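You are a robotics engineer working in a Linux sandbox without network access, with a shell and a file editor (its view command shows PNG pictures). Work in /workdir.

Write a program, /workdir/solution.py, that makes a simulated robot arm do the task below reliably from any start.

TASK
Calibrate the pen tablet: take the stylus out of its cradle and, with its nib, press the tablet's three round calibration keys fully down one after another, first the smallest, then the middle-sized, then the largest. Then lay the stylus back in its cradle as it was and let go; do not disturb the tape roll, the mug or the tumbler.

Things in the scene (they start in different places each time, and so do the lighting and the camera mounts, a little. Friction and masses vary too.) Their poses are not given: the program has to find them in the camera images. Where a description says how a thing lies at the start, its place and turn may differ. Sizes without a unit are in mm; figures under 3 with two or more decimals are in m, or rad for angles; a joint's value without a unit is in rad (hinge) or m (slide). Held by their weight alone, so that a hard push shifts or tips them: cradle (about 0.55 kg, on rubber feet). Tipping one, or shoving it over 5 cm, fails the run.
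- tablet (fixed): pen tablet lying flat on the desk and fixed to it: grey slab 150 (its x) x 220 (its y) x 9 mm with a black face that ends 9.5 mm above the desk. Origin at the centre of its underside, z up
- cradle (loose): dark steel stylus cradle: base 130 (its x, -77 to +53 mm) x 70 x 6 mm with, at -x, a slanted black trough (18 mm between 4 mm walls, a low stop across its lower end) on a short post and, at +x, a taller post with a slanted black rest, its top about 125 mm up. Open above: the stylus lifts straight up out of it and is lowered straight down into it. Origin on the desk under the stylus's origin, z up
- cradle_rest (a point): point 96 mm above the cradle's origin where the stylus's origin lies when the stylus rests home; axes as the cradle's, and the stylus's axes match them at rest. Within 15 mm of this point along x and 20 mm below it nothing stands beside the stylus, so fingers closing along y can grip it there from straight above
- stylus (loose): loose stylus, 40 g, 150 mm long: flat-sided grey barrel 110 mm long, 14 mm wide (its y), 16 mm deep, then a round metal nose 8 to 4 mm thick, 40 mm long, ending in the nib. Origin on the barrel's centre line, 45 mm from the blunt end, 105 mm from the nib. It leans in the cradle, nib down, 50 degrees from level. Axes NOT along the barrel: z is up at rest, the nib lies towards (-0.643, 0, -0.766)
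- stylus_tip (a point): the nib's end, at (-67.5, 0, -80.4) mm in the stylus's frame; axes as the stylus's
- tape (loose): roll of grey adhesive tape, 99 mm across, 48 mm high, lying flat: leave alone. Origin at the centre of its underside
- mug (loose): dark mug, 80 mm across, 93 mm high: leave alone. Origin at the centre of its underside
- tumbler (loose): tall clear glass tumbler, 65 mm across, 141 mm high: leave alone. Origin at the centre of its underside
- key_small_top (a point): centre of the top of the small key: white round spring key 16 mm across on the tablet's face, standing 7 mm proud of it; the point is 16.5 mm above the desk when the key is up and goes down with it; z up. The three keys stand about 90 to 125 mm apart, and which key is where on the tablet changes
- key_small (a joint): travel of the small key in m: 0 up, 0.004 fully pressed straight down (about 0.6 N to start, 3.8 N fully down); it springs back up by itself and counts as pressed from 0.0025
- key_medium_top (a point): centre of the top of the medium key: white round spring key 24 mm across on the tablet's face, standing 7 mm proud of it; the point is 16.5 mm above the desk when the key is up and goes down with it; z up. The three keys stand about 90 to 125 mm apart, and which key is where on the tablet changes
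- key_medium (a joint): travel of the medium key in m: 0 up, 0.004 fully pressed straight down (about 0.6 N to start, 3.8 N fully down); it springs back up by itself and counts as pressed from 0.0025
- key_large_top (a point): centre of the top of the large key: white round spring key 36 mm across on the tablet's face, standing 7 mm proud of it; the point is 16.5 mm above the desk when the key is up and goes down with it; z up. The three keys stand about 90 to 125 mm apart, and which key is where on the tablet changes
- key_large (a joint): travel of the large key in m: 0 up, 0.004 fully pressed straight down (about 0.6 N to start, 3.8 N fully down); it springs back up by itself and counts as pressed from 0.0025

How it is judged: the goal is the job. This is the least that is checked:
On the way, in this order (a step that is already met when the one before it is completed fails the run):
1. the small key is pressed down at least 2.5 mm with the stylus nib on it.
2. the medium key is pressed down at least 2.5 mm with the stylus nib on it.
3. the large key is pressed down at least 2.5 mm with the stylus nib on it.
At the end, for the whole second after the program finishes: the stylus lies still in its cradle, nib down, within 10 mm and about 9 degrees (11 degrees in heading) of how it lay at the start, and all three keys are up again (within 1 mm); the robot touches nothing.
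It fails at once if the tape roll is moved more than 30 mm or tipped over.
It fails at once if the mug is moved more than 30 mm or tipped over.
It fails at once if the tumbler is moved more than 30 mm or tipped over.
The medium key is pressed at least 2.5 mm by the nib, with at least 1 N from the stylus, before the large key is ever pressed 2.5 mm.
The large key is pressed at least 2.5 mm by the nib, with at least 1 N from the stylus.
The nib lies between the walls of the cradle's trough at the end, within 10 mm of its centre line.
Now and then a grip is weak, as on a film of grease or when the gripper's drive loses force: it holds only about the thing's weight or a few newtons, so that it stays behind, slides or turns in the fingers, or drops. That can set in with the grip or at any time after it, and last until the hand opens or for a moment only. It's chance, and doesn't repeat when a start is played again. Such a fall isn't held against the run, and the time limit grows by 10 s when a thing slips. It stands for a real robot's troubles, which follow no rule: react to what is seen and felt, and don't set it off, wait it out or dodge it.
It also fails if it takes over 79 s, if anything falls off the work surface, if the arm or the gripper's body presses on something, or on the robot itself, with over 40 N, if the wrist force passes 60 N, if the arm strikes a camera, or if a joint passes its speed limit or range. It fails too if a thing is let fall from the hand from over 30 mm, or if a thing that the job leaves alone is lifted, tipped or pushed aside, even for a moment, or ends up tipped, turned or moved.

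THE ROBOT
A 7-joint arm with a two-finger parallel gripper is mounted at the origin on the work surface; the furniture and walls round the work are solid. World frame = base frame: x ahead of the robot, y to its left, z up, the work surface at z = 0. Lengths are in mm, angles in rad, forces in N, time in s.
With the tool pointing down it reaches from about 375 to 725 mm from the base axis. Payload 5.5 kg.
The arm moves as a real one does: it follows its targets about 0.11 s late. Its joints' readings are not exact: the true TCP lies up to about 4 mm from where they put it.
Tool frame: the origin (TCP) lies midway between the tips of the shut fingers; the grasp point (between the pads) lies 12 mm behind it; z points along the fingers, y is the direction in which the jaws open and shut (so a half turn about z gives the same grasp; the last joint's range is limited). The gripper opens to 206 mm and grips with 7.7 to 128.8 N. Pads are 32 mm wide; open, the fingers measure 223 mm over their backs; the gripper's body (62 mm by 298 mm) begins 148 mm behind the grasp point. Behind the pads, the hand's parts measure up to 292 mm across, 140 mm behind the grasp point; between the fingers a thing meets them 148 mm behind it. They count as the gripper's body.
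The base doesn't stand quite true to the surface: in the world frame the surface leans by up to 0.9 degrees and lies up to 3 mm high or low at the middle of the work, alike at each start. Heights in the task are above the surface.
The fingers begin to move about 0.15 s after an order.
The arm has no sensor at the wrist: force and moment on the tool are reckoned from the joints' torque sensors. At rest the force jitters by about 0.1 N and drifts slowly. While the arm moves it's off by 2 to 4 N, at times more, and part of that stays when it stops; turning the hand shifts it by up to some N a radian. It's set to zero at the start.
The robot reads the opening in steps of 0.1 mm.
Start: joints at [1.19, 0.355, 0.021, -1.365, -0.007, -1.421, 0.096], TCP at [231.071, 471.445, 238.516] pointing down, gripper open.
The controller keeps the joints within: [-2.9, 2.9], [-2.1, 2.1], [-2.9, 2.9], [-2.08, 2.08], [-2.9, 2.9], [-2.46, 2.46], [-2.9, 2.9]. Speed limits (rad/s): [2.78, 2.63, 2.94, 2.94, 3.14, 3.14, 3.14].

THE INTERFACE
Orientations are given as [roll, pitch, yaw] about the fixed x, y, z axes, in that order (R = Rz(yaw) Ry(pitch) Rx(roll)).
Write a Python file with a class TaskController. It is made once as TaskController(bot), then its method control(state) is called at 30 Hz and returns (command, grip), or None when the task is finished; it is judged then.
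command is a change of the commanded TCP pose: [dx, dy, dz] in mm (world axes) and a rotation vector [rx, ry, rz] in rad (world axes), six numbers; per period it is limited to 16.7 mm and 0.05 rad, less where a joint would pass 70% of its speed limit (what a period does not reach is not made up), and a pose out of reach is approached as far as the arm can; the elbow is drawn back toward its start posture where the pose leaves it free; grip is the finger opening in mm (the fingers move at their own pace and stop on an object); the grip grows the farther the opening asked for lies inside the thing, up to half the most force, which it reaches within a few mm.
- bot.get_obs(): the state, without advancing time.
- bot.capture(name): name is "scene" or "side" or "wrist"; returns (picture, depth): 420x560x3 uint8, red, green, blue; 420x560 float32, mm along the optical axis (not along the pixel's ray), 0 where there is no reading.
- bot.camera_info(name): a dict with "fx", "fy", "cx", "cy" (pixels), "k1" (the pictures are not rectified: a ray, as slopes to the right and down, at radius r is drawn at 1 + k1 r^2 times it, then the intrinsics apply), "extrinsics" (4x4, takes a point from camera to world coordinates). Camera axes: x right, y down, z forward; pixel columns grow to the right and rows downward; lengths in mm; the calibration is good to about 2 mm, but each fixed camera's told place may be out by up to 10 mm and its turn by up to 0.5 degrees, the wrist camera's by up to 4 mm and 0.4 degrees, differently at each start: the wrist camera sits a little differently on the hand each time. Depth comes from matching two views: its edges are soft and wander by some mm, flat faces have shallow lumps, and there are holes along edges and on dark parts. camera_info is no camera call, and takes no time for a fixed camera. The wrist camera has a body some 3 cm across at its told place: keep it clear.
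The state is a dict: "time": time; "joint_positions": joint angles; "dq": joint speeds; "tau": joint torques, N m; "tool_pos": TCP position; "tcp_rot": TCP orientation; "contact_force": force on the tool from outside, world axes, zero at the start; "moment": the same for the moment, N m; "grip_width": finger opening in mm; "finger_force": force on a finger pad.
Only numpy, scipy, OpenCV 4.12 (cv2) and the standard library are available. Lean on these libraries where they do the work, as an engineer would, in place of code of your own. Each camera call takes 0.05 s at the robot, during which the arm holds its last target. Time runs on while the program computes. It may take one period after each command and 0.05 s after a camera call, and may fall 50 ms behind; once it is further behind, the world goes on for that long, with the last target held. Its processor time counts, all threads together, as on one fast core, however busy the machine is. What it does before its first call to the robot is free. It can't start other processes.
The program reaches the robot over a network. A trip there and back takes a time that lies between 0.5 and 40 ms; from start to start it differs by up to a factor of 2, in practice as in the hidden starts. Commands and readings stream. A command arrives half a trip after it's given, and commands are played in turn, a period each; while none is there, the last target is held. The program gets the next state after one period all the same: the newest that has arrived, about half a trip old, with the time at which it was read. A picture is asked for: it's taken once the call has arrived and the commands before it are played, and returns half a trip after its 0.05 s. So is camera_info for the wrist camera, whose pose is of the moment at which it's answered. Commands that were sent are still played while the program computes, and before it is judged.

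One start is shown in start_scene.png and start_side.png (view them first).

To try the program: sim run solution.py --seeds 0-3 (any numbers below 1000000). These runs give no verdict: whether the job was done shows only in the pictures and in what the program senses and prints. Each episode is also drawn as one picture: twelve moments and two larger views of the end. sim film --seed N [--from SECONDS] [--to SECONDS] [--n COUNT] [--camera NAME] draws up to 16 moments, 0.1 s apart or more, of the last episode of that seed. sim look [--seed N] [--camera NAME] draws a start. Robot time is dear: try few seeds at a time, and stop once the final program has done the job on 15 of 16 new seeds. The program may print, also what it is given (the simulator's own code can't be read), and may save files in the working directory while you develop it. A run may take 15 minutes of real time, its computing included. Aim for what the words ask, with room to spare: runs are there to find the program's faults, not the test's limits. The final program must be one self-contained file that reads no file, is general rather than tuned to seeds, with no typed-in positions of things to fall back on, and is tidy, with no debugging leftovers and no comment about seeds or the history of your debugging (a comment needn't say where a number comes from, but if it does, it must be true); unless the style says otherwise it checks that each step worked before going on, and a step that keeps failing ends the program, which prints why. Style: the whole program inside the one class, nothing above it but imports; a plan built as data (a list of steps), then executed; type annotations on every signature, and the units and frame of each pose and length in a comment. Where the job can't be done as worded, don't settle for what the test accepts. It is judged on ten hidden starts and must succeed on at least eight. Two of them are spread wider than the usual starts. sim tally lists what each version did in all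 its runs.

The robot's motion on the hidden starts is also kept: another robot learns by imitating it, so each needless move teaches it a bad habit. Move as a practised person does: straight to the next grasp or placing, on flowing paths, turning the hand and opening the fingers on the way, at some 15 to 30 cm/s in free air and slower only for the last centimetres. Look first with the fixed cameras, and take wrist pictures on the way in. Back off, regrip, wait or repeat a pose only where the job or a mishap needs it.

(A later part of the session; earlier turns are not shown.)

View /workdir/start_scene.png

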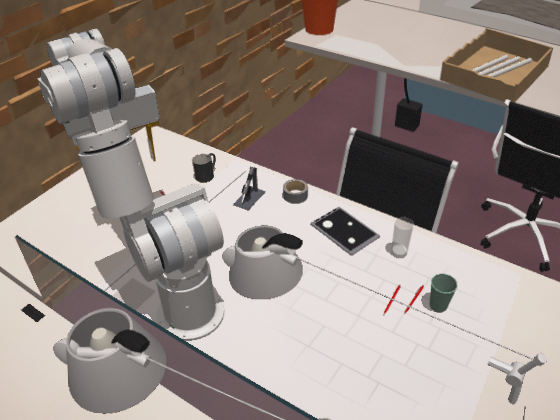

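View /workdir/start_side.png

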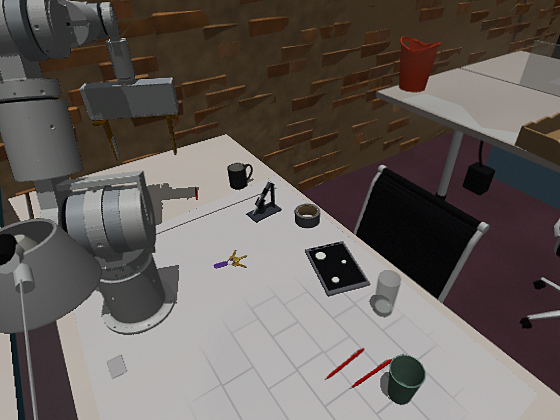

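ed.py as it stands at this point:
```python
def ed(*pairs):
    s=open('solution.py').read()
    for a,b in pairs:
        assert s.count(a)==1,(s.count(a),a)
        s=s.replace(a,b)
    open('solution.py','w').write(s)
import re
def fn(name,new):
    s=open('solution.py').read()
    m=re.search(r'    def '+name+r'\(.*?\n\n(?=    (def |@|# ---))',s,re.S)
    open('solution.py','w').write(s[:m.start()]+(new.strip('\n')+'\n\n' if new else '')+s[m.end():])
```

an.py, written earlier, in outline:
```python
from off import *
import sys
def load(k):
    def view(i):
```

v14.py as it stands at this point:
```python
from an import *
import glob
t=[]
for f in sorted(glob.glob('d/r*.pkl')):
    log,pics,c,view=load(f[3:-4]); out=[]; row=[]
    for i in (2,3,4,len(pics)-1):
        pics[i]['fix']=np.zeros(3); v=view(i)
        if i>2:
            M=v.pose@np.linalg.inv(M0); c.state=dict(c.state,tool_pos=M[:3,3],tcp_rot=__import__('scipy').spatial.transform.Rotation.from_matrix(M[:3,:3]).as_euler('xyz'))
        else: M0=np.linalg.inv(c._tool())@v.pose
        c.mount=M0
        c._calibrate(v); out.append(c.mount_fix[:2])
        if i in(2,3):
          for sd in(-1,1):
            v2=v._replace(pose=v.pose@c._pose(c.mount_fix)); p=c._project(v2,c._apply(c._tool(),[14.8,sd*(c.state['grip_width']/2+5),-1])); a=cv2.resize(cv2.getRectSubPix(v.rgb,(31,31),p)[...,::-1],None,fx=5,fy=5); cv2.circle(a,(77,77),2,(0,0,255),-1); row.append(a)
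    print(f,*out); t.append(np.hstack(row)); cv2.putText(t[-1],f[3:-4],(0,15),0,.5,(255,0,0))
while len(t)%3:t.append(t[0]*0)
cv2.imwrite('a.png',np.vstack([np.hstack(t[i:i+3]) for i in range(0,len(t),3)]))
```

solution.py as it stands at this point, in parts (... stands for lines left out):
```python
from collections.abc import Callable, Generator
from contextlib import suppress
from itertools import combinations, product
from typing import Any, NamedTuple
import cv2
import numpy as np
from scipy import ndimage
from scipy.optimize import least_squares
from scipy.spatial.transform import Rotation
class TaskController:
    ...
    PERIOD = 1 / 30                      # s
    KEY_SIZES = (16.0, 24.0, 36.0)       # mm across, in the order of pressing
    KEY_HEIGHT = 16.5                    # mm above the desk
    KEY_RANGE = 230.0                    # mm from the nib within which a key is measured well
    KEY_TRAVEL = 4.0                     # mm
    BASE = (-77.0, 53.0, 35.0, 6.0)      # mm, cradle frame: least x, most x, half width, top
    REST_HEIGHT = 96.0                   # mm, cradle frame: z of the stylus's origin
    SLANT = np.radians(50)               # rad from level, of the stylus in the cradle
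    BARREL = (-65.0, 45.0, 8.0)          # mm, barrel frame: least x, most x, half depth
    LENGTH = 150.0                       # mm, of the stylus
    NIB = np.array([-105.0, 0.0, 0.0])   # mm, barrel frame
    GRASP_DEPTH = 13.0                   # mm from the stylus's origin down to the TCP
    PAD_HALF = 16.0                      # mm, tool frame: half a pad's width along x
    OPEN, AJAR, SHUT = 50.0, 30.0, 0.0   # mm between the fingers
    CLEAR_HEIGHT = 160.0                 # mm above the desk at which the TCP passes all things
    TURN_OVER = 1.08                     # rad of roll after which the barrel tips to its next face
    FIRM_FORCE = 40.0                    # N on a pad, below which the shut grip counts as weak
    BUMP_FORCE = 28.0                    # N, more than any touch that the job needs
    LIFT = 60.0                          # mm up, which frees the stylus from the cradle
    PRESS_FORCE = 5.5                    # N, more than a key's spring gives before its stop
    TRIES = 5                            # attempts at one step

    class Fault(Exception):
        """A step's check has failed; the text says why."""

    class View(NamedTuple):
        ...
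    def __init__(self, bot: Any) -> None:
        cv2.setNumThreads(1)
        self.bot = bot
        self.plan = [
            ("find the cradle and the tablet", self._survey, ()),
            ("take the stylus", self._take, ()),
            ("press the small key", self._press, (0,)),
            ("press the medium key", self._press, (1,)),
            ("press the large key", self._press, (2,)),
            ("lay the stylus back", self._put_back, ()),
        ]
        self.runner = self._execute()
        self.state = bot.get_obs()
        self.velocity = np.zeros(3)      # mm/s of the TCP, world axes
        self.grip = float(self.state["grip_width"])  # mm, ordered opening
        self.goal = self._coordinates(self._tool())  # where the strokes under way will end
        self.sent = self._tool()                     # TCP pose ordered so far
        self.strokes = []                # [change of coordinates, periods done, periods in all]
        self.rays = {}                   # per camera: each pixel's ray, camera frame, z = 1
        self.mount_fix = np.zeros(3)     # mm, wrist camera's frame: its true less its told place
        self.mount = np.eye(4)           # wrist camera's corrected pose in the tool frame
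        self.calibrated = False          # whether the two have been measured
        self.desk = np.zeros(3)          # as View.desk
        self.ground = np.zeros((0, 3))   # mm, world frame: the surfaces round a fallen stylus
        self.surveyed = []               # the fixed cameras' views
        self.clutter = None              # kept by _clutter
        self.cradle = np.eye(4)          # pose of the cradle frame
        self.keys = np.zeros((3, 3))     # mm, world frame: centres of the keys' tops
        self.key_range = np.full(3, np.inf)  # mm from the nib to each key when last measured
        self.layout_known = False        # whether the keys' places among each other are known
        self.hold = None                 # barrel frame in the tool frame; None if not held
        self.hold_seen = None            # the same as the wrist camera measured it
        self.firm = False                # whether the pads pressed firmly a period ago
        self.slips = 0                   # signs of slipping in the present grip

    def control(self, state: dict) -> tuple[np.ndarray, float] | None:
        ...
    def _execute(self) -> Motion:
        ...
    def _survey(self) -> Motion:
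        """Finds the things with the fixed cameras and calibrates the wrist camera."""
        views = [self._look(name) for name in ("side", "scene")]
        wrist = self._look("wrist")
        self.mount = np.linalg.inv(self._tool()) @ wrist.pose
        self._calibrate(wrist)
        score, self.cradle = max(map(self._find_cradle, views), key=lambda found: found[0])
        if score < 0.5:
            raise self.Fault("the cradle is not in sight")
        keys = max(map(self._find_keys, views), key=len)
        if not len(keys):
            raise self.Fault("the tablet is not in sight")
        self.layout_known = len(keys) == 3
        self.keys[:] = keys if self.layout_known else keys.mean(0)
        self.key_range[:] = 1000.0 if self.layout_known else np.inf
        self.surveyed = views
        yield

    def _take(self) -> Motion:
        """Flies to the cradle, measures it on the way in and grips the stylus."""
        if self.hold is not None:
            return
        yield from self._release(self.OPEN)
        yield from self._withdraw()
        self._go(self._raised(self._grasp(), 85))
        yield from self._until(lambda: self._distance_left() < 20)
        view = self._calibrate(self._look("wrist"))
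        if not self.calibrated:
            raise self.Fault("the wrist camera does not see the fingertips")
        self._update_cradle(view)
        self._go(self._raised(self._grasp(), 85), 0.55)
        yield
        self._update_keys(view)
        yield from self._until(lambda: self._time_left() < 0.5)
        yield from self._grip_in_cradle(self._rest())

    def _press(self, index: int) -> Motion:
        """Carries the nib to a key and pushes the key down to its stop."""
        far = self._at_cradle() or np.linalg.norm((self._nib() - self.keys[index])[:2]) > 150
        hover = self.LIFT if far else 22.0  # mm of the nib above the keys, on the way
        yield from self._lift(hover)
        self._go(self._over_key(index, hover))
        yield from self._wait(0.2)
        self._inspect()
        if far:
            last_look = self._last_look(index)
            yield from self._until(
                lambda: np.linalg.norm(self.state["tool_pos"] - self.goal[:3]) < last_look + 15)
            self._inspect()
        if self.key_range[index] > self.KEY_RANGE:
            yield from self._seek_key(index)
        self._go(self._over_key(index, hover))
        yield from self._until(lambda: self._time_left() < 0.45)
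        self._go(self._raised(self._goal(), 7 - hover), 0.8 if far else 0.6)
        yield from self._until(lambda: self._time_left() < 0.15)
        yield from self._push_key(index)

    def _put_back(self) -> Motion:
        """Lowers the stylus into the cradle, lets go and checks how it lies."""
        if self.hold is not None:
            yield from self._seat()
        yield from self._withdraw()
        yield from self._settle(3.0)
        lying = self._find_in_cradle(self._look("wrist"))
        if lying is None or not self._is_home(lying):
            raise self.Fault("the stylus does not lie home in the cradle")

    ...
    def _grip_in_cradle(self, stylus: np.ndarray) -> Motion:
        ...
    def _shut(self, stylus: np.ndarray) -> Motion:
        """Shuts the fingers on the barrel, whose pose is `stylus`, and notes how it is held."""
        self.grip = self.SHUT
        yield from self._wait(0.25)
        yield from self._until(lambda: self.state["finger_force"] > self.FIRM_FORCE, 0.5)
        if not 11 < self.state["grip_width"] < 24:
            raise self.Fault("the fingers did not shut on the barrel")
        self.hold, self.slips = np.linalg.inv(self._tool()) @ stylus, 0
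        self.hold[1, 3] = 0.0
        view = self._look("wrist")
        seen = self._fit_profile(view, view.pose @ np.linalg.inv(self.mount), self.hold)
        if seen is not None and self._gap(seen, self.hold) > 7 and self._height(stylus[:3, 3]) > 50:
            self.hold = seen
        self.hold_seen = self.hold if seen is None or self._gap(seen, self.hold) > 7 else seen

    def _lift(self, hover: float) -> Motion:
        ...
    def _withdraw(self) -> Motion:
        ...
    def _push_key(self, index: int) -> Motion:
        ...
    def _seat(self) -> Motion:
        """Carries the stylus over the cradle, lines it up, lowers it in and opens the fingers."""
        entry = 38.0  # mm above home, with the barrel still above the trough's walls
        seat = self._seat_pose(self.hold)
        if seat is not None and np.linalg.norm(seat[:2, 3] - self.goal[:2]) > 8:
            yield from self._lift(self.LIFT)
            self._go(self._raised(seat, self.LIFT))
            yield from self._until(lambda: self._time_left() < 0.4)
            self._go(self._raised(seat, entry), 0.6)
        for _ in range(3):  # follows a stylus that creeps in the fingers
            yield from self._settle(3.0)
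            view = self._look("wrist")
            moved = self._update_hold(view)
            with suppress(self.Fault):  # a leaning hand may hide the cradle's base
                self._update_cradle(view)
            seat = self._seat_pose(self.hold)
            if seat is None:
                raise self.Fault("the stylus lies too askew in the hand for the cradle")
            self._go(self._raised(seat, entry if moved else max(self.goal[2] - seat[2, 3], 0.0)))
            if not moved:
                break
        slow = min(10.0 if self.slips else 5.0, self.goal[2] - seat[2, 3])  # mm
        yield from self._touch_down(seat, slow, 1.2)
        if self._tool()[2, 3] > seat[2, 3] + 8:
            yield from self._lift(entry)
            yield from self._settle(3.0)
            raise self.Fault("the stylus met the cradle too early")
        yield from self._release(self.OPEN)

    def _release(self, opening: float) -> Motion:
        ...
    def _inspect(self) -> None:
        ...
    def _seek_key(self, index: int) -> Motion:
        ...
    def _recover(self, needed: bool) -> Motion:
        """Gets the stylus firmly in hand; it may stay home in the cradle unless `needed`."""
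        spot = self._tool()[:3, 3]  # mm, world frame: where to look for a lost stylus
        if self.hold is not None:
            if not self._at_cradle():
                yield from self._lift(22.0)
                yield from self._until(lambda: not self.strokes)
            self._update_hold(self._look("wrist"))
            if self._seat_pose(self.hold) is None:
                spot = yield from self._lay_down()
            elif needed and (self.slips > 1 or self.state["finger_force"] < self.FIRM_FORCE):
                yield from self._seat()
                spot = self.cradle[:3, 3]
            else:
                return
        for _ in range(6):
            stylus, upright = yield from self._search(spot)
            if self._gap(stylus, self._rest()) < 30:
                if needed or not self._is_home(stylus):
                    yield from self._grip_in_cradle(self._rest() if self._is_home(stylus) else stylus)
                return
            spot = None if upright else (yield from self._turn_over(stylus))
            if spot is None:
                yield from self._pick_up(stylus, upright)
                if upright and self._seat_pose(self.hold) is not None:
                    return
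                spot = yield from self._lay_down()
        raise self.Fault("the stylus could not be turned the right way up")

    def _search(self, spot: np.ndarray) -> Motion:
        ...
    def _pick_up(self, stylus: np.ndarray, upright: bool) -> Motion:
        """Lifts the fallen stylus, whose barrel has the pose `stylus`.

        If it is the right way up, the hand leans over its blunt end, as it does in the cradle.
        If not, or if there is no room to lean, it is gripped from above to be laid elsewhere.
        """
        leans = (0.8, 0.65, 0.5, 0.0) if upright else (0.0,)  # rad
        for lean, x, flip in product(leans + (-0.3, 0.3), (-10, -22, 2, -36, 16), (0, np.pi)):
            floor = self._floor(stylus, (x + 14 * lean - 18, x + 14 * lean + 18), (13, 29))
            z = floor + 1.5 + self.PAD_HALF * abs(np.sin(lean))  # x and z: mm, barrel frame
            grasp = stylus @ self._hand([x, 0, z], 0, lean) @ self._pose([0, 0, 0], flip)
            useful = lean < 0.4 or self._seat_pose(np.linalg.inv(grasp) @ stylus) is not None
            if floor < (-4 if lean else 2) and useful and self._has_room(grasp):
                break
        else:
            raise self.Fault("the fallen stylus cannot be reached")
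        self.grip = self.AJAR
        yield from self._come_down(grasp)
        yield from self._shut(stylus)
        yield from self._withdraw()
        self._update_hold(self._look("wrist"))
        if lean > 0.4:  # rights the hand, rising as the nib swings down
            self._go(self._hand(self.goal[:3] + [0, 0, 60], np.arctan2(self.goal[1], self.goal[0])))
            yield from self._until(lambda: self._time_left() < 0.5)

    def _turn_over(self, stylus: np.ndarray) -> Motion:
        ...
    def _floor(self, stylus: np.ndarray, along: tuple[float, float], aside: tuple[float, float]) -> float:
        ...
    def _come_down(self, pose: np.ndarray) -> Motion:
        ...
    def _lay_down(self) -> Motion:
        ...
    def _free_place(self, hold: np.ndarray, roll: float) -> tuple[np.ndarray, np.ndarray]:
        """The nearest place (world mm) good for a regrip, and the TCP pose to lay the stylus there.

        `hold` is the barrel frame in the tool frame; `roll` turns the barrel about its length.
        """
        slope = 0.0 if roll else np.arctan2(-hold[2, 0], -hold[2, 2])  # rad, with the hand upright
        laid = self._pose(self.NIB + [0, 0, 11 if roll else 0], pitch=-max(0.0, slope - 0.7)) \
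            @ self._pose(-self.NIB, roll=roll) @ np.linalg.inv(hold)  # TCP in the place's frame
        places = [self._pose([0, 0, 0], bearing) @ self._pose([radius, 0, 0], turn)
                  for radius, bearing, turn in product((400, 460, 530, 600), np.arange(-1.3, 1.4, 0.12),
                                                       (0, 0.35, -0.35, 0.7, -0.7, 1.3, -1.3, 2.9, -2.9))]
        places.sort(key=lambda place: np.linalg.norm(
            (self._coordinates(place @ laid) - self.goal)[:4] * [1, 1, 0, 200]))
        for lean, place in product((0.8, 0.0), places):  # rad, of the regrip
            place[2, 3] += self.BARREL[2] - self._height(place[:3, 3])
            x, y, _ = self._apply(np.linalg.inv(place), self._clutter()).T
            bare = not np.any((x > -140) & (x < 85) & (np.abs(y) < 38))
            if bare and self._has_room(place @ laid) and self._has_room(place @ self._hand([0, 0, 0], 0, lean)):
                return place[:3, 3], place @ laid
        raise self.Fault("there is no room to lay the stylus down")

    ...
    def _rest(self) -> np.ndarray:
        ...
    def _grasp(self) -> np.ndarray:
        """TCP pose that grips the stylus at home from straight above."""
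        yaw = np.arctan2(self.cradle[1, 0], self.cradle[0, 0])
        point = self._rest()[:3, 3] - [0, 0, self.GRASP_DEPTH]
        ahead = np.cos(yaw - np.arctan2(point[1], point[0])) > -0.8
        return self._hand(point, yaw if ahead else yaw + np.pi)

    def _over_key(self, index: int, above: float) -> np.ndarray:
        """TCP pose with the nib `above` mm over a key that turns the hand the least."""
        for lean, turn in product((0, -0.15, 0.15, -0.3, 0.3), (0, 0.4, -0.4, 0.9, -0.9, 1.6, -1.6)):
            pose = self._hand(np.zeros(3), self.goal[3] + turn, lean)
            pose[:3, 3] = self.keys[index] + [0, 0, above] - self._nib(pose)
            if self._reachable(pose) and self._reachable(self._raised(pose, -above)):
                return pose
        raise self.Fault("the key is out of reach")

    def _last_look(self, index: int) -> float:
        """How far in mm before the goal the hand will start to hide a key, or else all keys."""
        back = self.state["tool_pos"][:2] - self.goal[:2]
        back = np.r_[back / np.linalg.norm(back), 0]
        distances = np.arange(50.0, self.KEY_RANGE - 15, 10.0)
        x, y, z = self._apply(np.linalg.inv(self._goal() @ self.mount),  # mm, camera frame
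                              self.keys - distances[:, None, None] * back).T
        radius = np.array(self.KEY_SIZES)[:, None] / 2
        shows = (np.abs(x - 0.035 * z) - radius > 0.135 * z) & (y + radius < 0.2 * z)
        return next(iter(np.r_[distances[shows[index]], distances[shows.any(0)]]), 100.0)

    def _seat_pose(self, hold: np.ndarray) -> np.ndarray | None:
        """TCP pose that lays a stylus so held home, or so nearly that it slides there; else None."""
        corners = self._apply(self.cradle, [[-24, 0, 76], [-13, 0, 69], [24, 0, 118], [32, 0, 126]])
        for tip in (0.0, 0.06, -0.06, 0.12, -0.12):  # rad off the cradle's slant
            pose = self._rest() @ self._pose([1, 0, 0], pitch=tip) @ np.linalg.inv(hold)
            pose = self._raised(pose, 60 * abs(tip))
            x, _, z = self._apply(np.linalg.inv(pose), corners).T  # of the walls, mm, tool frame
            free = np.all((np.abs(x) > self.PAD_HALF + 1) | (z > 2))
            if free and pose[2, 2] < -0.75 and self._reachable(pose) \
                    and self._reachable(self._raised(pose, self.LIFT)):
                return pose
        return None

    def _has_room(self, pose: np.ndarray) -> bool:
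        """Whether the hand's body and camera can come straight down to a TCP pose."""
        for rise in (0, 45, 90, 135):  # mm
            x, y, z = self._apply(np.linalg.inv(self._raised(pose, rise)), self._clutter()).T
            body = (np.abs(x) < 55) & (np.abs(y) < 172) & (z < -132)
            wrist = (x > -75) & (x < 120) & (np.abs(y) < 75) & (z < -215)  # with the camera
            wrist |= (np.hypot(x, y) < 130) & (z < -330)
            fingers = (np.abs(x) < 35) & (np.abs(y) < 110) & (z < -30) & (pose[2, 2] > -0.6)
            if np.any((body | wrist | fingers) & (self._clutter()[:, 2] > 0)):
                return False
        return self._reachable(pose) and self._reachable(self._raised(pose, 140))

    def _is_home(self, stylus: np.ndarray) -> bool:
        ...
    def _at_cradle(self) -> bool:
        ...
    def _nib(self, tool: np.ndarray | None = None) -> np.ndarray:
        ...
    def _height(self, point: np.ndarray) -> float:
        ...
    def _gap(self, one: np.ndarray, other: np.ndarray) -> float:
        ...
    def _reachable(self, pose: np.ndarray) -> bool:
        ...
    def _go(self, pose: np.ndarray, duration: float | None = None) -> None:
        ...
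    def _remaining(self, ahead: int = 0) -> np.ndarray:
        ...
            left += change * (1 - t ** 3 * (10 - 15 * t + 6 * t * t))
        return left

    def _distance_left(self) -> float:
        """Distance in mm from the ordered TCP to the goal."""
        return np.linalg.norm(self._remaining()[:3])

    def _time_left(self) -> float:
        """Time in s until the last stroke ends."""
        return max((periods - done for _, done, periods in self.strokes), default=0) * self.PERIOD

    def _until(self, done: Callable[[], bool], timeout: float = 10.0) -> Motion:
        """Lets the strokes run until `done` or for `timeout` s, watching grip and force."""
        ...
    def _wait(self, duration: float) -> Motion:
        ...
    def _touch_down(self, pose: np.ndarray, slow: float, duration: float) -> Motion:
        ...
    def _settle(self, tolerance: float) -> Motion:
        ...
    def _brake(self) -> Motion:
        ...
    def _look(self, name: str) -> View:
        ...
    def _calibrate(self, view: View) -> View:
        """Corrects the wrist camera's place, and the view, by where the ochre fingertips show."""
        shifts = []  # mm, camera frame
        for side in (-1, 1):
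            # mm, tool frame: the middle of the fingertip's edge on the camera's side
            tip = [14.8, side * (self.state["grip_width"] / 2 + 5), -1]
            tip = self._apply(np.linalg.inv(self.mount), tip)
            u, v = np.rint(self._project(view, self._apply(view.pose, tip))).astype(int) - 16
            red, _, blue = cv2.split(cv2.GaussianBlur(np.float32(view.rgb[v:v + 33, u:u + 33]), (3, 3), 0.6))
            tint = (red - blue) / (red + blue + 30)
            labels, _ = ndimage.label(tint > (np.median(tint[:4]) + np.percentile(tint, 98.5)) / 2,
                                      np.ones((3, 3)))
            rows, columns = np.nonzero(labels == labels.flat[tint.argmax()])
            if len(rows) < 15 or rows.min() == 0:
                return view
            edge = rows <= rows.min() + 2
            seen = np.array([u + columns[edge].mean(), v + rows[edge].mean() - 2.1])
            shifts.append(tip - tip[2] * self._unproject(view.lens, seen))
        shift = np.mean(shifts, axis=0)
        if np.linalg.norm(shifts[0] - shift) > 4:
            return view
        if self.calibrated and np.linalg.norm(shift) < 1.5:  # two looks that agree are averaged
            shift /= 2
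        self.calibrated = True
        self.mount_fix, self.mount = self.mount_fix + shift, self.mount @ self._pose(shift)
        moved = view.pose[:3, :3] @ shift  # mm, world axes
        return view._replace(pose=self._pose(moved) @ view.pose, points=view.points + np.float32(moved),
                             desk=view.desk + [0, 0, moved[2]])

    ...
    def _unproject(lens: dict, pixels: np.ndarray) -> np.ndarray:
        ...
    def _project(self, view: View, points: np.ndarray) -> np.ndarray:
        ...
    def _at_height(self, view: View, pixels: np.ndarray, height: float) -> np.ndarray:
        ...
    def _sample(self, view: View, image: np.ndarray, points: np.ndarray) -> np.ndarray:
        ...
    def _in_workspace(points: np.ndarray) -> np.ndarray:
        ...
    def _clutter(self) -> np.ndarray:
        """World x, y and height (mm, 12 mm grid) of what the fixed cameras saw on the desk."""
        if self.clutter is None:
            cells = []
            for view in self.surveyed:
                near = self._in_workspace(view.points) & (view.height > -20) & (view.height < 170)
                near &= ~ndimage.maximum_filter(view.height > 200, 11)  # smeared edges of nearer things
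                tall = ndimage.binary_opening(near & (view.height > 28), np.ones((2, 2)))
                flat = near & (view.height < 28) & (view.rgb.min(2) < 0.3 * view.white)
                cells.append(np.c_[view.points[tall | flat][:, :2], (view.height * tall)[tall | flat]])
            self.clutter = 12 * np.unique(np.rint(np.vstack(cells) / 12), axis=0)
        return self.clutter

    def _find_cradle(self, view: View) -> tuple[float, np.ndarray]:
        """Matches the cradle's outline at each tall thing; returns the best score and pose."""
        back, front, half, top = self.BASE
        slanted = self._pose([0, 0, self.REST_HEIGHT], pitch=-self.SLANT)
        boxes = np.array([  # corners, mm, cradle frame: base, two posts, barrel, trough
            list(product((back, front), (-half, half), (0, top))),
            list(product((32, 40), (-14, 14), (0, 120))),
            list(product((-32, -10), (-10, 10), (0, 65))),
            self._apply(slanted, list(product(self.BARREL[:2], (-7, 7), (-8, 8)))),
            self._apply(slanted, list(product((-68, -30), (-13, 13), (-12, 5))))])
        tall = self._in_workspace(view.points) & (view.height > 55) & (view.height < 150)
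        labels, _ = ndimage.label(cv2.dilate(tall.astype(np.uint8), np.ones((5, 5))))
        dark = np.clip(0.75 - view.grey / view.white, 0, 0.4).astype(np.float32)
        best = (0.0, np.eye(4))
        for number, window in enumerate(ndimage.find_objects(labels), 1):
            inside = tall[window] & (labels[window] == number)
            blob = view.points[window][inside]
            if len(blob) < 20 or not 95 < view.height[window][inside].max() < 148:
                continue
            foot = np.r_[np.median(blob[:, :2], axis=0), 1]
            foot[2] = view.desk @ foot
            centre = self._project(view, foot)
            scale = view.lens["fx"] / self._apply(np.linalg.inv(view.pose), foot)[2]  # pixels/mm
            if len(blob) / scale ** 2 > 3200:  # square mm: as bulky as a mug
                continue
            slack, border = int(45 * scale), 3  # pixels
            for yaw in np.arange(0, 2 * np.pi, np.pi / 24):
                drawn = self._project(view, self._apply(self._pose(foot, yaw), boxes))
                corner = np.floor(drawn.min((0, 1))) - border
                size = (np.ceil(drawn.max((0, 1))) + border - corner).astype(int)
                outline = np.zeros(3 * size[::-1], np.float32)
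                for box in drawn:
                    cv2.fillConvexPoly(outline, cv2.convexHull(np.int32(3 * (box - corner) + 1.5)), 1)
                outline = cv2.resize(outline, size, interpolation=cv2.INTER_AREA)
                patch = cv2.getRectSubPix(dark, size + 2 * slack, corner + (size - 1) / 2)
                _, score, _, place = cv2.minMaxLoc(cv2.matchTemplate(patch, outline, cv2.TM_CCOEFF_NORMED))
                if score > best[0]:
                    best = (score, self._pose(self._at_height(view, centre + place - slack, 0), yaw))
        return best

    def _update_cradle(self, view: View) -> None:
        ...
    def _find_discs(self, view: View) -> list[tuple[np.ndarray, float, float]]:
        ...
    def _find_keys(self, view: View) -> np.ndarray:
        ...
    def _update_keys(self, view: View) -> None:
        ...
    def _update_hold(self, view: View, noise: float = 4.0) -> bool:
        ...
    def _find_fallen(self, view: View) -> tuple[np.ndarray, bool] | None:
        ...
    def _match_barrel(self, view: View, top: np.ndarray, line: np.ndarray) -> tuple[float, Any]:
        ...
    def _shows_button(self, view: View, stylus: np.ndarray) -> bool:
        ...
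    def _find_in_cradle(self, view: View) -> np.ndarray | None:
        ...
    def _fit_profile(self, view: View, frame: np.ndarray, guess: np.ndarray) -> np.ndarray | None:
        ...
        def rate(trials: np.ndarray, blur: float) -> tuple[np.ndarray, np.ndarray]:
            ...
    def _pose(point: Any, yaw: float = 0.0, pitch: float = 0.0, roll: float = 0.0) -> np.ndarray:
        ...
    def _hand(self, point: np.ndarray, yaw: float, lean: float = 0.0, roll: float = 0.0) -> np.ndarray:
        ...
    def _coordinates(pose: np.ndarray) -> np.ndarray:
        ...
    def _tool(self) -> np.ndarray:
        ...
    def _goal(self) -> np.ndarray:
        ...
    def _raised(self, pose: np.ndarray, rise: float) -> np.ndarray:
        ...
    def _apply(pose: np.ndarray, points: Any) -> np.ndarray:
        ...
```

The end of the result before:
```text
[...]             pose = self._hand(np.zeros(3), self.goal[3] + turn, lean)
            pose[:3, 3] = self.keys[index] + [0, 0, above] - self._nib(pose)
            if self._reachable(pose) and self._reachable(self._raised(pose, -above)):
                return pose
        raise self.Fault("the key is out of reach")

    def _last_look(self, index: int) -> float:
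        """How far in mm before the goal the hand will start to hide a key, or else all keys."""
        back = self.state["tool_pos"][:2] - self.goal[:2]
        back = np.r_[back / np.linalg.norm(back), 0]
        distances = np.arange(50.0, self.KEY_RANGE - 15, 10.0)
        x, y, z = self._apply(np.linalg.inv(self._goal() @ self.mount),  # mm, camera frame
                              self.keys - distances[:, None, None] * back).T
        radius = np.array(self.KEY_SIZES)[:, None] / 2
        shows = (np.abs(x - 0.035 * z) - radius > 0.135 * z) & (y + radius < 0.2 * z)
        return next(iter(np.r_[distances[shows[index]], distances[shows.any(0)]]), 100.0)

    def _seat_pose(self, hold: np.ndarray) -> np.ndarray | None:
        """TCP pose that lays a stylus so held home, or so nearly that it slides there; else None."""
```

```bash
cd /workdir; cat > e6.py <<'E'
from ed import *
fn('_over_key','''
    def _over_key(self, index: int, above: float) -> np.ndarray:
        """TCP pose with the nib `above` mm over a key that turns the hand the least."""
        key = self.keys[index]
        for room, lean, turn in product((True, False), (0, -0.15, 0.15, -0.3, 0.3),
                                        (0, 0.4, -0.4, 0.9, -0.9, 1.6, -1.6)):
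            pose = self._hand(np.zeros(3), self.goal[3] + turn, lean)
            pose[:3, 3] = key - self._nib(pose)
            blunt_end = self._apply(pose @ self.hold, [self.BARREL[1], 0, 0])
            if room and self._tallest(key, blunt_end) > 65:
                continue
            if self._reachable(pose) and self._reachable(self._raised(pose, above)):
                return self._raised(pose, above)
        raise self.Fault("the key is out of reach")

    def _carry_height(self, target: np.ndarray) -> float:
        """How many mm above the keys the nib must travel to a world point (mm)."""
        nib = self._nib(self._goal())
        return max(self.LIFT + self.KEY_HEIGHT, self._height(nib),
                   self._tallest(nib, target, 60.0) + 15) - self.KEY_HEIGHT

    def _tallest(self, start: np.ndarray, end: np.ndarray, beside: float = 30.0) -> float:
        """Height of the things, cradle apart, within `beside` of a line between world points; mm."""
        things = self.clutter[np.linalg.norm(self.clutter[:, :2] - self.cradle[:2, 3], axis=1) > 90]
        offsets, line = things[:, :2] - start[:2], (end - start)[:2]
        along = np.clip(offsets @ line / (line @ line + 1e-6), 0, 1)
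        heights = np.sort(things[np.linalg.norm(offsets - np.outer(along, line), axis=1) < beside, 2])
        return heights[-8] if len(heights) >= 8 else 0.0  # a few cells may be stray depth
''')
fn('_clutter','''
    def _find_clutter(self, view: View) -> np.ndarray:
        """World x, y and height (mm, on a 12 mm grid) of what is on the desk; 0 for flat things."""
        near = self._in_workspace(view.points) & (view.height > -20) & (view.height < 170)
        near &= cv2.dilate(np.uint8(view.height > 200), np.ones((11, 11))) == 0  # smeared edges
        tall = cv2.morphologyEx(np.uint8(near & (view.height > 28)), cv2.MORPH_ERODE, np.ones((2, 2))) > 0
        darkest = np.minimum.reduce(cv2.split(view.rgb))
        seen = tall | (near & (view.height < 28) & (darkest < 0.3 * view.white))
        cells = np.rint(np.c_[view.points[seen][:, :2], view.height[seen] * tall[seen]] / 12)
        return 12 * np.unique(cells, axis=0)
''')
s=open('solution.py').read().replace('self._clutter()','self.clutter'); open('solution.py','w').write(s)
ed(("""        self.surveyed = []               # the fixed cameras' views
        self.clutter = None              # kept by _clutter
""","""        self.clutter = np.zeros((0, 3))  # mm: world x, y and height of what is on the desk
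"""),
("        self.surveyed = views\n","        self.clutter = np.unique(np.vstack([self._find_clutter(view) for view in views]), axis=0)\n"),
("shifts[0] - shift) > 4","shifts[0] - shift) > 6"),
("""        far = self._at_cradle() or np.linalg.norm((self._nib() - self.keys[index])[:2]) > 150
        hover = self.LIFT if far else 22.0  # mm of the nib above the keys, on the way
""","""        way = np.linalg.norm(self._nib() - self.keys[index])  # mm
        far = self._at_cradle() or way > 135
        hover = self._carry_height(self.keys[index]) if far else self.HOP
"""),
("0.8 if far else 0.6)","max(0.6, np.sqrt(hover / 90)))"),
("self._lift(22.0)","self._lift(self.HOP)"),
("    PRESS_FORCE =","    HOP = 22.0                           # mm of the nib above the keys between two of them\n    PRESS_FORCE ="),
("""            yield from self._lift(self.LIFT)
            self._go(self._raised(seat, self.LIFT))
            yield from self._until(lambda: self._time_left() < 0.4)
            self._go(self._raised(seat, entry), 0.6)
""","""            hover = self._carry_height(self._nib(seat))
            yield from self._lift(hover)
            self._go(self._raised(seat, hover))
            yield from self._until(lambda: self._time_left() < 0.4)
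            self._go(self._raised(seat, entry), np.sqrt((hover - entry) / 60))
"""),
("self.goal[:3] + [0, 0, 60]","self.goal[:3] + [0, 0, 70]"),
("""        self.hold, self.slips = np.linalg.inv(self._tool()) @ stylus, 0
""","""        if not self.firm:
            raise self.Fault("the grip is weak")
        self.hold, self.slips = np.linalg.inv(self._tool()) @ stylus, 0
"""),
("""        if self.hold is not None:
            if not self._at_cradle():""","""        if self.hold is not None and self._height((self._goal() @ self.hold)[:3, 3]) > 28:
            if not self._at_cradle():"""),
("""        yield from self._until(
            lambda: np.linalg.norm(self.state["tool_pos"] - self.goal[:3]) < tolerance, 0.5)
""","""        yield from self._until(lambda: self._off_goal() < tolerance, 0.5)
        if self._off_goal() > 10:  # orders were cut short, so go on from where the arm is
            self.sent, self.goal = self._tool(), self._coordinates(self._tool())
            raise self.Fault("the arm did not reach its goal")
"""),
("""            yield from self._until(
                lambda: np.linalg.norm(self.state["tool_pos"] - self.goal[:3]) < last_look + 15)""","""            yield from self._until(lambda: self._off_goal() < last_look + 15)"""),
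("    def _time_left(",'''    def _off_goal(self) -> float:
        """Distance in mm from the TCP to the goal."""
        return np.linalg.norm(self.state["tool_pos"] - self.goal[:3])

    def _time_left('''),
("""        labels, _ = ndimage.label(cv2.dilate(tall.astype(np.uint8), np.ones((5, 5))))
""","""        points, heights = view.points[tall], view.height[tall]
        untried = heights > 100
"""),
("""        for number, window in enumerate(ndimage.find_objects(labels), 1):
            inside = tall[window] & (labels[window] == number)
            blob = view.points[window][inside]
            if len(blob) < 20 or not 95 < view.height[window][inside].max() < 148:
                continue
""","""        while untried.any():
            peak = np.argmax(heights * untried)
            untried[peak] = False
            apart = np.linalg.norm(points[:, :2] - points[peak, :2], axis=1)  # mm
            blob = points[apart < 85]
            if len(blob) < 30 or np.sum((apart < 25) & (heights > 90)) < 8:
                continue
            untried &= apart > 50
"""),
)
E
python3 e6.py; cat > v15.py <<'E'
from an import *
import glob
for f in sorted(glob.glob('d/r*.pkl')):
    log,pics,c,view=load(f[3:-4]); V=[view(0),view(1)]; t=time.time(); R=[c._find_cradle(v) for v in V]; t1=time.time(); c.clutter=np.unique(np.vstack([c._find_clutter(v) for v in V]),axis=0); t2=time.time()
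    view(5); c.goal=c._coordinates(c._grasp()); c.desk=view(5).desk
    # press margins
    out=[]; F=np.array([l[0]['contact_force'][2] for l in log]); Z=np.array([l[0]['tool_pos'][2] for l in log]); i=60
    while i<len(F):
        b=np.median(F[i-24:i-16])
        if F[i]-b>5.5 and log[i][2]==0 and 60<Z[i]<100:
            m=(Z[i-25:i]>Z[i]+.9)&(Z[i-25:i]<Z[i]+2.5); out.append(round(float((F[i-25:i][m]-b).mean()),1) if m.any() else None); i+=30
        i+=1
    print(f[3:-4],[(round(s,2),(xyy(p)-xyy(c.cradle)).round()[[0,1,3]].tolist()) for s,p in R],round(t1-t,2),round(t2-t1,2),round(c._carry_height(c.keys[0])),[(c._coordinates(c._over_key(i,22))-c.goal)[3:5].round(1).any().item() for i in range(3)],out)
E
python3 v15.py;python3 v14.py | cut -c1-30 | grep -c "\[0. 0.\]"
```

```text
39829 [(0.88, [-2.0, 11.0, 1.0]), (0.79, [8.0, 5.0, 1.0])] 0.11 0.01 60 [False, False, False] [3.3, 1.3, 2.5]
49168 [(0.92, [4.0, -3.0, -1.0]), (0.82, [3.0, 11.0, -1.0])] 0.06 0.01 60 [False, False, False] [3.2, 3.3, 3.2]
57782 [(0.8, [3.0, -15.0, -2.0]), (0.75, [5.0, -11.0, 6.0])] 0.05 0.01 60 [False, False, False] [3.4, 3.2, 2.7]
59127 [(0.76, [6.0, -9.0, 3.0]), (0.55, [-19.0, -7.0, 183.0])] 0.08 0.01 60 [False, False, False] [2.6, 3.0, 2.1]
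59240 [(0.84, [-3.0, -8.0, -2.0]), (0.86, [-13.0, -0.0, -2.0])] 0.11 0.01 60 [False, False, False] [1.8, 3.5, 4.0]
61679 [(0.71, [6.0, 8.0, -5.0]), (0.72, [-5.0, 11.0, -5.0])] 0.09 0.01 60 [False, False, False] [3.5, 1.6, 2.3]
62328 [(0.7, [8.0, -3.0, -1.0]), (0.58, [2.0, 5.0, 6.0])] 0.05 0.01 60 [False, False, False] [2.7, 3.4, 2.6]
63501 [(0.9, [-2.0, 0.0, -1.0]), (0.88, [0.0, -3.0, -1.0])] 0.05 0.01 60 [False, False, False] [3.6, 2.5, 2.9]
65041 [(0.77, [7.0, 3.0, -1.0]), (0.74, [5.0, 12.0, -1.0])] 0.08 0.01 60 [False, False, False] [2.6, 3.5, 3.4]
66652 [(0.79, [4.0, 7.0, 1.0]), (0.65, [-12.0, -0.0, -67.0])] 0.08 0.01 60 [False, False, False] [2.0, 2.3, 2.9]
69611 [(0.81, [1.0, 0.0, -4.0]), (0.59, [-41.0, -22.0, -154.0])] 0.08 0.01 60 [False, False, False] [2.5, 3.8, 1.7]
72886 [(0.92, [-7.0, 4.0, 1.0]), (0.74, [12.0, -8.0, 1.0])] 0.1 0.01 60 [False, False, False] [3.6, 3.5, 3.4]
78234 [(0.83, [2.0, 0.0, -1.0]), (0.65, [5.0, -11.0, -1.0])] 0.08 0.01 60 [False, False, False] []
80260 [(0.75, [-4.0, 7.0, 2.0]), (0.64, [-8.0, -8.0, 10.0])] 0.1 0.01 60 [False, False, False] [3.1, 3.3, 3.1]
81302 [(0.77, [-4.0, -1.0, -3.0]), (0.62, [-4.0, -8.0, 20.0])] 0.06 0.01 60 [False, False, False] [3.2, 3.4, 2.6]
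81999 [(0.9, [-2.0, 12.0, 6.0]), (0.84, [-29.0, -2.0, -182.0])] 0.14 0.01 60 [False, False, False] [3.2, 3.3, 3.4]
0
```

```bash
cd /workdir; python3 - <<'E'
from ed import *
ed(("""        score, self.cradle = max(map(self._find_cradle, views), key=lambda found: found[0])
""","""        score, self.cradle = self._find_cradle(views[0])
        if score < 0.65:  # the scene camera is farther off and sees less of the desk
            score, self.cradle = max((score, self.cradle), self._find_cradle(views[1]),
                                     key=lambda found: found[0])
"""),
("""        self._update_cradle(view)
        self._go(self._raised(self._grasp(), 85), 0.55)""","""        self._update_cradle(view)
        tops = self._apply(np.linalg.inv(self.cradle), view.points[np.abs(view.height - 128) < 12])
        if np.sum(np.hypot(tops[:, 0] - 29, tops[:, 1]) < 15) < 40:  # mm, cradle frame: the rest
            self.cradle = self.cradle @ self._pose([self.BASE[0] + self.BASE[1], 0, 0], np.pi)
            raise self.Fault("the cradle's tall end is not where it was expected")
        self._go(self._raised(self._grasp(), 85), 0.55)"""))
E
cat solution.py wrap.py > dev.py; sim run dev.py --seeds 15 | grep -v drawn
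cat > inj2.py <<'E'
    def inject(s,r):
        if s.hold is not None and not hasattr(s,'t0'): s.t0=s.state['time']+DELAY
        if hasattr(s,'t0') and 0<s.state['time']-s.t0<DUR: return r[0],WID
        return r
E
(cat solution.py wrap.py inj2.py; echo "DELAY,DUR,WID=0.25,0.6,15") > dev.py; sim run dev.py --seeds 16| grep -v drawn
(cat solution.py wrap.py inj2.py; echo "DELAY,DUR,WID=2.6,0.4,14.3") > dev.py; sim run dev.py --seeds 17| grep -v drawn
```

```text
seed 15: ran (17.58 s, 0.07 s of it while the program computed)
  peaks (forces smoothed over 0.04 s; joint_speed as a share of its limit): {'wrist_N': 13.36, 'joint_speed': 0.41}
  printed:
    0.3 s, find the cradle and the tablet: done
    3.9 s, take the stylus: done
    7.2 s, press the small key: done
    9.3 s, press the medium key: done
    11.8 s, press the large key: done
       down 15.1 [504.95, 110.5, 85.81, -0.11, 0.0, -0.0] short 0.8
       home off [ 0.7 -0.   1. ] 0.3
    16.2 s, lay the stylus back: done
    id 78234 cradle [504.74 110.55  86.43  -0.11] keys [[669.0, -65.0], [618.0, -140.0], [602.0, -12.0]] [ 92.   1. 130.] pics 11
1 run
seed 16: ran (24.04 s, 0.13 s of it while the program computed)
  peaks (forces smoothed over 0.04 s; joint_speed as a share of its limit): {'wrist_N': 27.6, 'joint_speed': 0.3}
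  printed:
    0.3 s, find the cradle and the tablet: done
    5.7 s, take the stylus: done
    6.2 s, press the small key: the grip has gone weak
       hold [-2. 25.] 49.8 ff 0.0 w 14.98
       down 6.4 [550.9, -283.37, 121.78, 0.25, 0.0, 0.0] short -2.7
       home off [ 0.  -0.   0.7] -0.3
    9.5 s, press the small key: the hand has run into something
    13.6 s, press the small key: done
    15.8 s, press the medium key: done
    17.9 s, press the large key: done
       down 21.6 [547.81, -282.69, 83.22, 0.24, 0.0, -0.0] short 0.9
       home off [0.3 0.  1. ] -1.1
    22.7 s, lay the stylus back: done
    id 74013 cradle [ 547.89 -282.65   82.39    0.24] keys [[449.0, 84.0], [462.0, -39.0], [527.0, 19.0]] [123.   4.  90.] pics 16
1 run
seed 17: ran (56.62 s, 0.37 s of it while the program computed)
  peaks (forces smoothed over 0.04 s; joint_speed as a share of its limit): {'wrist_N': 12.07, 'joint_speed': 0.38}
  printed:
    0.3 s, find the cradle and the tablet: done
    3.9 s, take the stylus: done
    6.7 s, press the small key: the grip has gone weak
    7.2 s, press the small key: the stylus has left the fingers
       fallen 9.0 (array([ 543.2, -124.2,   20.1]), array([ 1.  , -0.05,  0.  ]), False)
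       down 13.0 [514.19, -122.77, 14.11, 1.52, 0.0, -0.0] short 0.9
       down 18.6 [321.2, -192.94, 19.43, 0.29, 1.08, -0.0] short 0.7
       fallen 21.6 (array([ 336.3, -217. ,   12.3]), array([ 0.24, -0.97,  0.01]), True)
       down 26.1 [333.84, -207.27, 17.73, -1.33, 0.79, 0.0] short 0.8
    32.0 s, press the small key: the key's stop was not felt
    35.0 s, press the small key: the key's stop was not felt
       down 39.8 [525.01, 145.97, 96.39, 0.08, -0.06, 0.01] short 1.0
       home off [ 0.5 -0.   0.5] -0.0
    45.9 s, press the small key: done
    48.0 s, press the medium key: done
    50.1 s, press the large key: done
       down 54.1 [536.95, 147.19, 89.29, 0.07, 0.0, 0.0] short 0.9
       home off [0.5 0.  0.5] 0.6
    55.2 s, lay the stylus back: done
    id 83052 cradle [536.43 147.15  88.01   0.07] keys [[468.0, -114.0], [533.0, -176.0], [465.0, -229.0]] [  4.  93. 116.] pics 26
1 run
```

```bash
cd /workdir; python3 an.py 74013 83052 | cut -c1-150 | sed -n '1,9p;24,34p'; python3 - <<'E'
from an import *
for k,spans,n in (('74013',((5.4,5.9),(8.9,9.7),),1),('83052',((30.6,32.2),(33.9,35.2)),3)):
  log,*_=load(k)
  for a,b in spans:
    for st,S,g in log[::n]:
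        if a<st['time']<b: print(round(st['time'],2),st['tool_pos'],S[:3,3].round(1),st['contact_force'],round(st['grip_width'],1),round(st['finger_force']),g)
    print()
E
```

```text
74013 [ 1.64 -1.76  0.  ]
3 4.03 0.067 [ 547.9  -282.77   82.39   14.18] None None [array([449.6,  85.8,  20.9,  16.9]), array([463.6, -36.7,  19.4,  22.8]), array([527.3,  20.
4 5.73 0.067 [ 548.34 -283.47   82.45   14.1 ] [  0.35 -14.96  49.78] [ -0.27 -16.16  49.21] [array([463.8, -38. ,  19.5,  24.6])]
5 6.4 0.067 [ 547.83 -283.5    81.87   14.32] [  0.35 -14.96  49.78] [-3.   23.75 49.21] [array([463.4, -37.8,  19. ,  24.5]), array([527.6,  20.1,  1
6 6.4 0.208 [ 548.03 -283.52   82.42   14.13] [-1.98 24.97 49.78] [-2.97 26.1  48.92] [array([463.5, -37.9,  19.4,  24.6]), array([527.8,  20. ,  19.5
7 7.81 0.067 [ 548.09 -283.42   82.43   13.89] None None [array([463.5, -37.9,  19.4,  24.6]), array([527.6,  20. ,  19.5,  36.6])]
8 9.38 0.067 [ 548.25 -283.53   82.52   14.1 ] [  0.72 -12.93  49.67] [  0.31 -13.61  49.67] [array([463.6, -38. ,  19.6,  24.6])]
9 9.78 0.067 [ 548.06 -283.57   82.53   14.06] [  0.72 -12.93  49.67] [  0.47 -13.8   49.67] [array([463.6, -37.9,  19.6,  24.6])]
10 10.57 0.067 [ 547.9  -282.53   82.41   14.08] [  0.72 -12.93  49.67] [  0.28 -13.96  49.39] [array([463.4, -37.9,  19.4,  24.5]), array([527.6,  20
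10 26.35 0.067 - [11.73 -4.52 45.99] [14.6  -6.59 43.98] []
11 27.25 0.067 [539.98 137.15  88.31   3.68] [11.73 -4.52 45.99] [14.57 -6.62 44.55] [array([ 537.1, -178.4,   17.2,   26. ]), array([ 468.6, -232.2, 
12 28.88 0.067 [538.84 145.23  88.06   4.05] [11.73 -4.52 45.99] [14.24 -6.59 43.98] [array([ 468.7, -114.2,   18.9,   16.1]), array([ 534.2, -175.8, 
13 29.45 0.067 [536.04 145.33  88.37   4.22] [11.73 -4.52 45.99] [14.39 -6.09 44.55] [array([ 466. , -114.8,   19.6,   16.4]), array([ 531.5, -176.4, 
14 32.92 0.075 - [11.73 -4.52 45.99] [13.9  -6.59 43.69] [array([ 466.2, -230. ,   18.7,   34. ])]
15 33.19 0.075 [538.79 144.49  88.79   4.26] [11.73 -4.52 45.99] [14.06 -6.42 43.98] [array([ 466.2, -229.9,   18.9,   34.3])]
16 35.9 0.075 - [11.73 -4.52 45.99] [14.6  -6.59 43.98] [array([ 466.2, -230. ,   18.6,   34. ])]
17 38.01 0.067 [535.88 147.    88.15   4.42] [11.73 -4.52 45.99] [14.06 -6.42 43.98] [array([ 465.6, -116. ,   20.9,   16.5]), array([ 531.1, -177.7, 
18 41.01 0.067 [535.89 146.99  88.01   4.44] None None [array([ 465.2, -116.2,   20.8,   16.5]), array([ 530.7, -177.8,   19.8,   24.5])]
19 42.58 0.067 [536.5  147.08  88.09   4.1 ] [  0.13 -12.48  49.41] [  0.09 -13.19  48.55] []
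20 43.38 0.067 [536.57 146.93  88.04   4.27] [  0.13 -12.48  49.41] [  0.08 -13.19  48.84] [array([ 465.9, -116. ,   20.9,   16.7]), array([ 531.3, -1
5.43 [ 548.19 -282.82   82.3 ] [ 548.2 -283.3   82.3] [-1.77  0.35  2.5 ] 50.0 0 0.0
5.47 [ 548.25 -282.89   81.99] [ 548.2 -283.3   82.3] [-1.79  0.15  2.7 ] 50.0 0 0.0
5.5 [ 548.28 -282.94   81.71] [ 548.2 -283.3   82.3] [-1.62  0.16  2.37] 50.0 0 0.0
5.53 [ 548.27 -282.95   81.4 ] [ 548.2 -283.3   82.3] [-1.74  0.21  2.46] 49.6 0 0.0
5.57 [ 548.21 -282.92   81.07] [ 548.2 -283.3   82.3] [-1.49  0.28  2.31] 45.8 0 0.0
5.6 [ 548.08 -282.87   80.72] [ 548.2 -283.3   82.3] [-1.45  0.18  2.21] 39.6 0 0.0
5.63 [ 547.91 -282.79   80.4 ] [ 548.2 -283.3   82.3] [-1.84  0.26  1.91] 32.3 0 0.0
5.67 [ 547.76 -282.71   80.21] [ 548.2 -283.3   82.3] [-1.5   0.32  1.9 ] 24.3 0 0.0
5.7 [ 547.67 -282.66   80.2 ] [ 548.2 -283.3   82.3] [-1.27 -0.35  1.55] 16.0 1 0.0
5.73 [ 547.64 -282.64   80.33] [ 548.2 -283.3   82.3] [-1.3   0.43  1.11] 13.7 64 0.0
5.83 [ 547.88 -282.62   81.28] [ 548.2 -283.3   82.6] [-1.86  0.25  0.7 ] 13.7 64 0.0
5.87 [ 548.02 -282.6    81.63] [ 548.2 -283.3   83.1] [-1.7   0.64  0.39] 13.7 64 0.0

8.91 [ 548.19 -281.98   85.57] [ 548.3 -283.3   82.5] [-1.84  0.48  0.68] 50.0 0 50.0
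8.94 [ 548.3  -282.01   84.34] [ 548.3 -283.3   82.4] [-1.75  0.47  0.59] 50.0 0 50.0
8.97 [ 548.4  -282.04   83.47] [ 548.3 -283.3   82.4] [-1.96  0.37  0.57] 50.0 0 50.0
9.01 [ 548.51 -282.08   82.97] [ 548.3 -283.3   82.4] [-2.18  0.56  0.9 ] 50.0 0 0.0
9.04 [ 548.63 -282.13   82.76] [ 548.3 -283.3   82.4] [-2.24  0.74  1.06] 50.0 0 0.0
9.07 [ 548.72 -282.26   82.7 ] [ 548.3 -283.3   82.4] [-2.09  1.09  0.84] 50.0 0 0.0
9.11 [ 548.74 -282.54   82.72] [ 548.3 -283.3   82.4] [-2.05  0.78  1.08] 50.0 0 0.0
9.14 [ 548.72 -282.84   82.76] [ 548.3 -283.3   82.4] [-2.19  0.68  1.02] 50.0 0 0.0
9.18 [ 548.68 -283.09   82.8 ] [ 548.3 -283.3   82.4] [-2.1   0.84  1.1 ] 49.6 0 0.0
9.21 [ 548.65 -283.28   82.83] [ 548.3 -283.3   82.4] [-1.9   0.76  1.19] 45.8 0 0.0
9.24 [ 548.56 -283.42   82.81] [ 548.3 -283.3   82.4] [-1.87  1.1   0.98] 39.6 0 0.0
9.28 [ 548.36 -283.58   82.75] [ 548.3 -283.3   82.4] [-1.72  1.08  1.07] 32.3 0 0.0
9.31 [ 548.06 -283.8    82.66] [ 548.3 -283.3   82.4] [-1.6   0.96  1.4 ] 24.3 0 0.0
9.34 [ 547.77 -283.96   82.53] [ 548.3 -283.3   82.4] [-1.69  0.88  1.43] 16.0 0 0.0
9.38 [ 547.72 -284.02   82.43] [ 548.3 -283.3   82.4] [-0.77  2.18  9.28] 13.7 64 0.0
9.47 [ 547.85 -284.14   82.31] [ 548.3 -283.3   82.6] [-8.04  4.58 23.77] 13.7 64 0.0
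9.51 [ 547.86 -284.18   82.28] [ 548.3 -283.3   83.2] [-8.73  5.26 25.39] 13.7 64 0.0
9.54 [ 547.86 -284.21   82.27] [ 547.8 -283.3   84. ] [-8.82  5.76 26.06] 13.7 64 0.0
9.57 [ 547.88 -284.25   82.27] [ 547.4 -283.3   84.7] [-9.09  6.19 27.22] 13.7 64 0.0
9.61 [ 547.89 -284.27   82.25] [ 547.1 -283.4   85.2] [-9.74  6.69 28.24] 13.7 64 0.0
9.64 [ 547.92 -284.29   82.29] [ 546.8 -283.4   85.6] [-9.8   6.33 21.55] 13.7 64 0.0
9.68 [ 547.93 -284.3    82.42] [ 546.7 -283.4   85.8] [-7.36  3.64  9.08] 13.7 64 0.0

30.62 [ 518.75 -146.98  119.83] [ 520.  -146.4  103.9] [ 2.42 -0.45  1.56] 12.9 64 0.0
30.72 [ 518.5  -147.04  107.92] [ 520.  -146.4   99. ] [ 1.83 -1.18  0.38] 12.9 64 0.0
30.82 [ 519.07 -146.46  100.93] [ 520.  -146.4   95.8] [ 2.77 -1.94  0.05] 12.9 64 0.0
30.92 [ 520.36 -146.61   97.84] [ 520.  -146.4   94. ] [ 2.82 -2.22  0.18] 12.9 64 0.0
31.02 [ 521.13 -146.64   96.15] [ 520.  -146.4   92.2] [ 2.88 -2.21  0.45] 12.9 64 0.0
31.12 [ 521.17 -146.49   94.38] [ 520.  -146.4   90.4] [ 3.01 -2.3   0.22] 12.9 64 0.0
31.22 [ 520.79 -146.33   92.22] [ 520.  -146.4   88.6] [ 2.76 -1.89  0.33] 12.9 64 0.0
31.32 [ 520.44 -146.21   90.03] [ 520.  -146.4   87.1] [ 2.28 -1.67  0.6 ] 12.9 64 0.0
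31.42 [ 520.27 -146.14   88.07] [ 520.  -146.4   86. ] [ 2.   -1.82  0.8 ] 12.9 64 0.0
31.52 [ 520.21 -146.1    86.73] [ 520.  -146.4   84.9] [ 2.09 -1.57  2.38] 12.9 64 0.0
31.62 [ 520.33 -146.14   85.74] [ 520.  -146.4   83.8] [ 2.52 -1.99  2.53] 12.9 64 0.0
31.72 [ 520.45 -146.17   84.76] [ 520.  -146.4   82.7] [ 2.45 -2.18  2.89] 12.9 64 0.0
31.82 [ 520.54 -146.19   83.7 ] [ 520.  -146.4   81.6] [ 2.27 -2.03  3.31] 12.9 64 0.0
31.92 [ 520.66 -146.18   82.62] [ 520.  -146.4   80.5] [ 2.46 -2.33  4.12] 12.9 64 0.0
32.02 [ 520.56 -146.15   81.45] [ 520.  -146.4   79.4] [ 2.52 -1.92  4.46] 12.9 64 0.0
32.12 [ 520.28 -146.05   80.23] [ 520.  -146.4   79.4] [ 2.37 -2.12  4.5 ] 12.9 64 0.0

33.97 [ 519.41 -145.88   95.33] [ 520.  -146.4   92.8] [ 2.84 -1.46  1.09] 12.9 64 0.0
34.07 [ 520.25 -146.07   94.02] [ 520.  -146.4   91. ] [ 2.58 -1.51  1.81] 12.9 64 0.0
34.17 [ 520.61 -146.15   92.5 ] [ 520.  -146.4   89.2] [ 2.79 -1.52  1.66] 12.9 64 0.0
34.27 [ 520.41 -146.11   90.56] [ 520.  -146.4   87.7] [ 2.08 -1.63  1.81] 12.9 64 0.0
34.37 [ 520.17 -146.07   88.63] [ 520.  -146.4   86.6] [ 1.87 -1.76  1.64] 12.9 64 0.0
34.47 [ 520.04 -146.03   87.24] [ 520.  -146.4   85.5] [ 1.98 -1.57  1.92] 12.9 64 0.0
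34.57 [ 520.32 -146.13   86.32] [ 520.  -146.4   84.4] [ 1.89 -1.14  2.23] 12.9 64 0.0
34.67 [ 520.48 -146.17   85.36] [ 520.  -146.4   83.3] [ 2.34 -1.19  2.82] 12.9 64 0.0
34.77 [ 520.48 -146.16   84.25] [ 520.  -146.4   82.2] [ 2.39 -1.16  3.13] 12.9 64 0.0
34.87 [ 520.44 -146.13   83.11] [ 520.  -146.4   81.1] [ 2.32 -1.43  4.02] 12.9 64 0.0
34.97 [ 520.42 -146.11   81.98] [ 520.  -146.4   80. ] [ 2.56 -1.51  4.08] 12.9 64 0.0
35.07 [ 520.38 -146.1    80.87] [ 520.  -146.4   79.6] [ 2.7  -1.26  5.06] 12.9 64 0.0
35.17 [ 520.19 -146.06   80.  ] [ 520.  -146.4   79.6] [ 2.9  -1.19  5.62] 12.9 64 0.0
```

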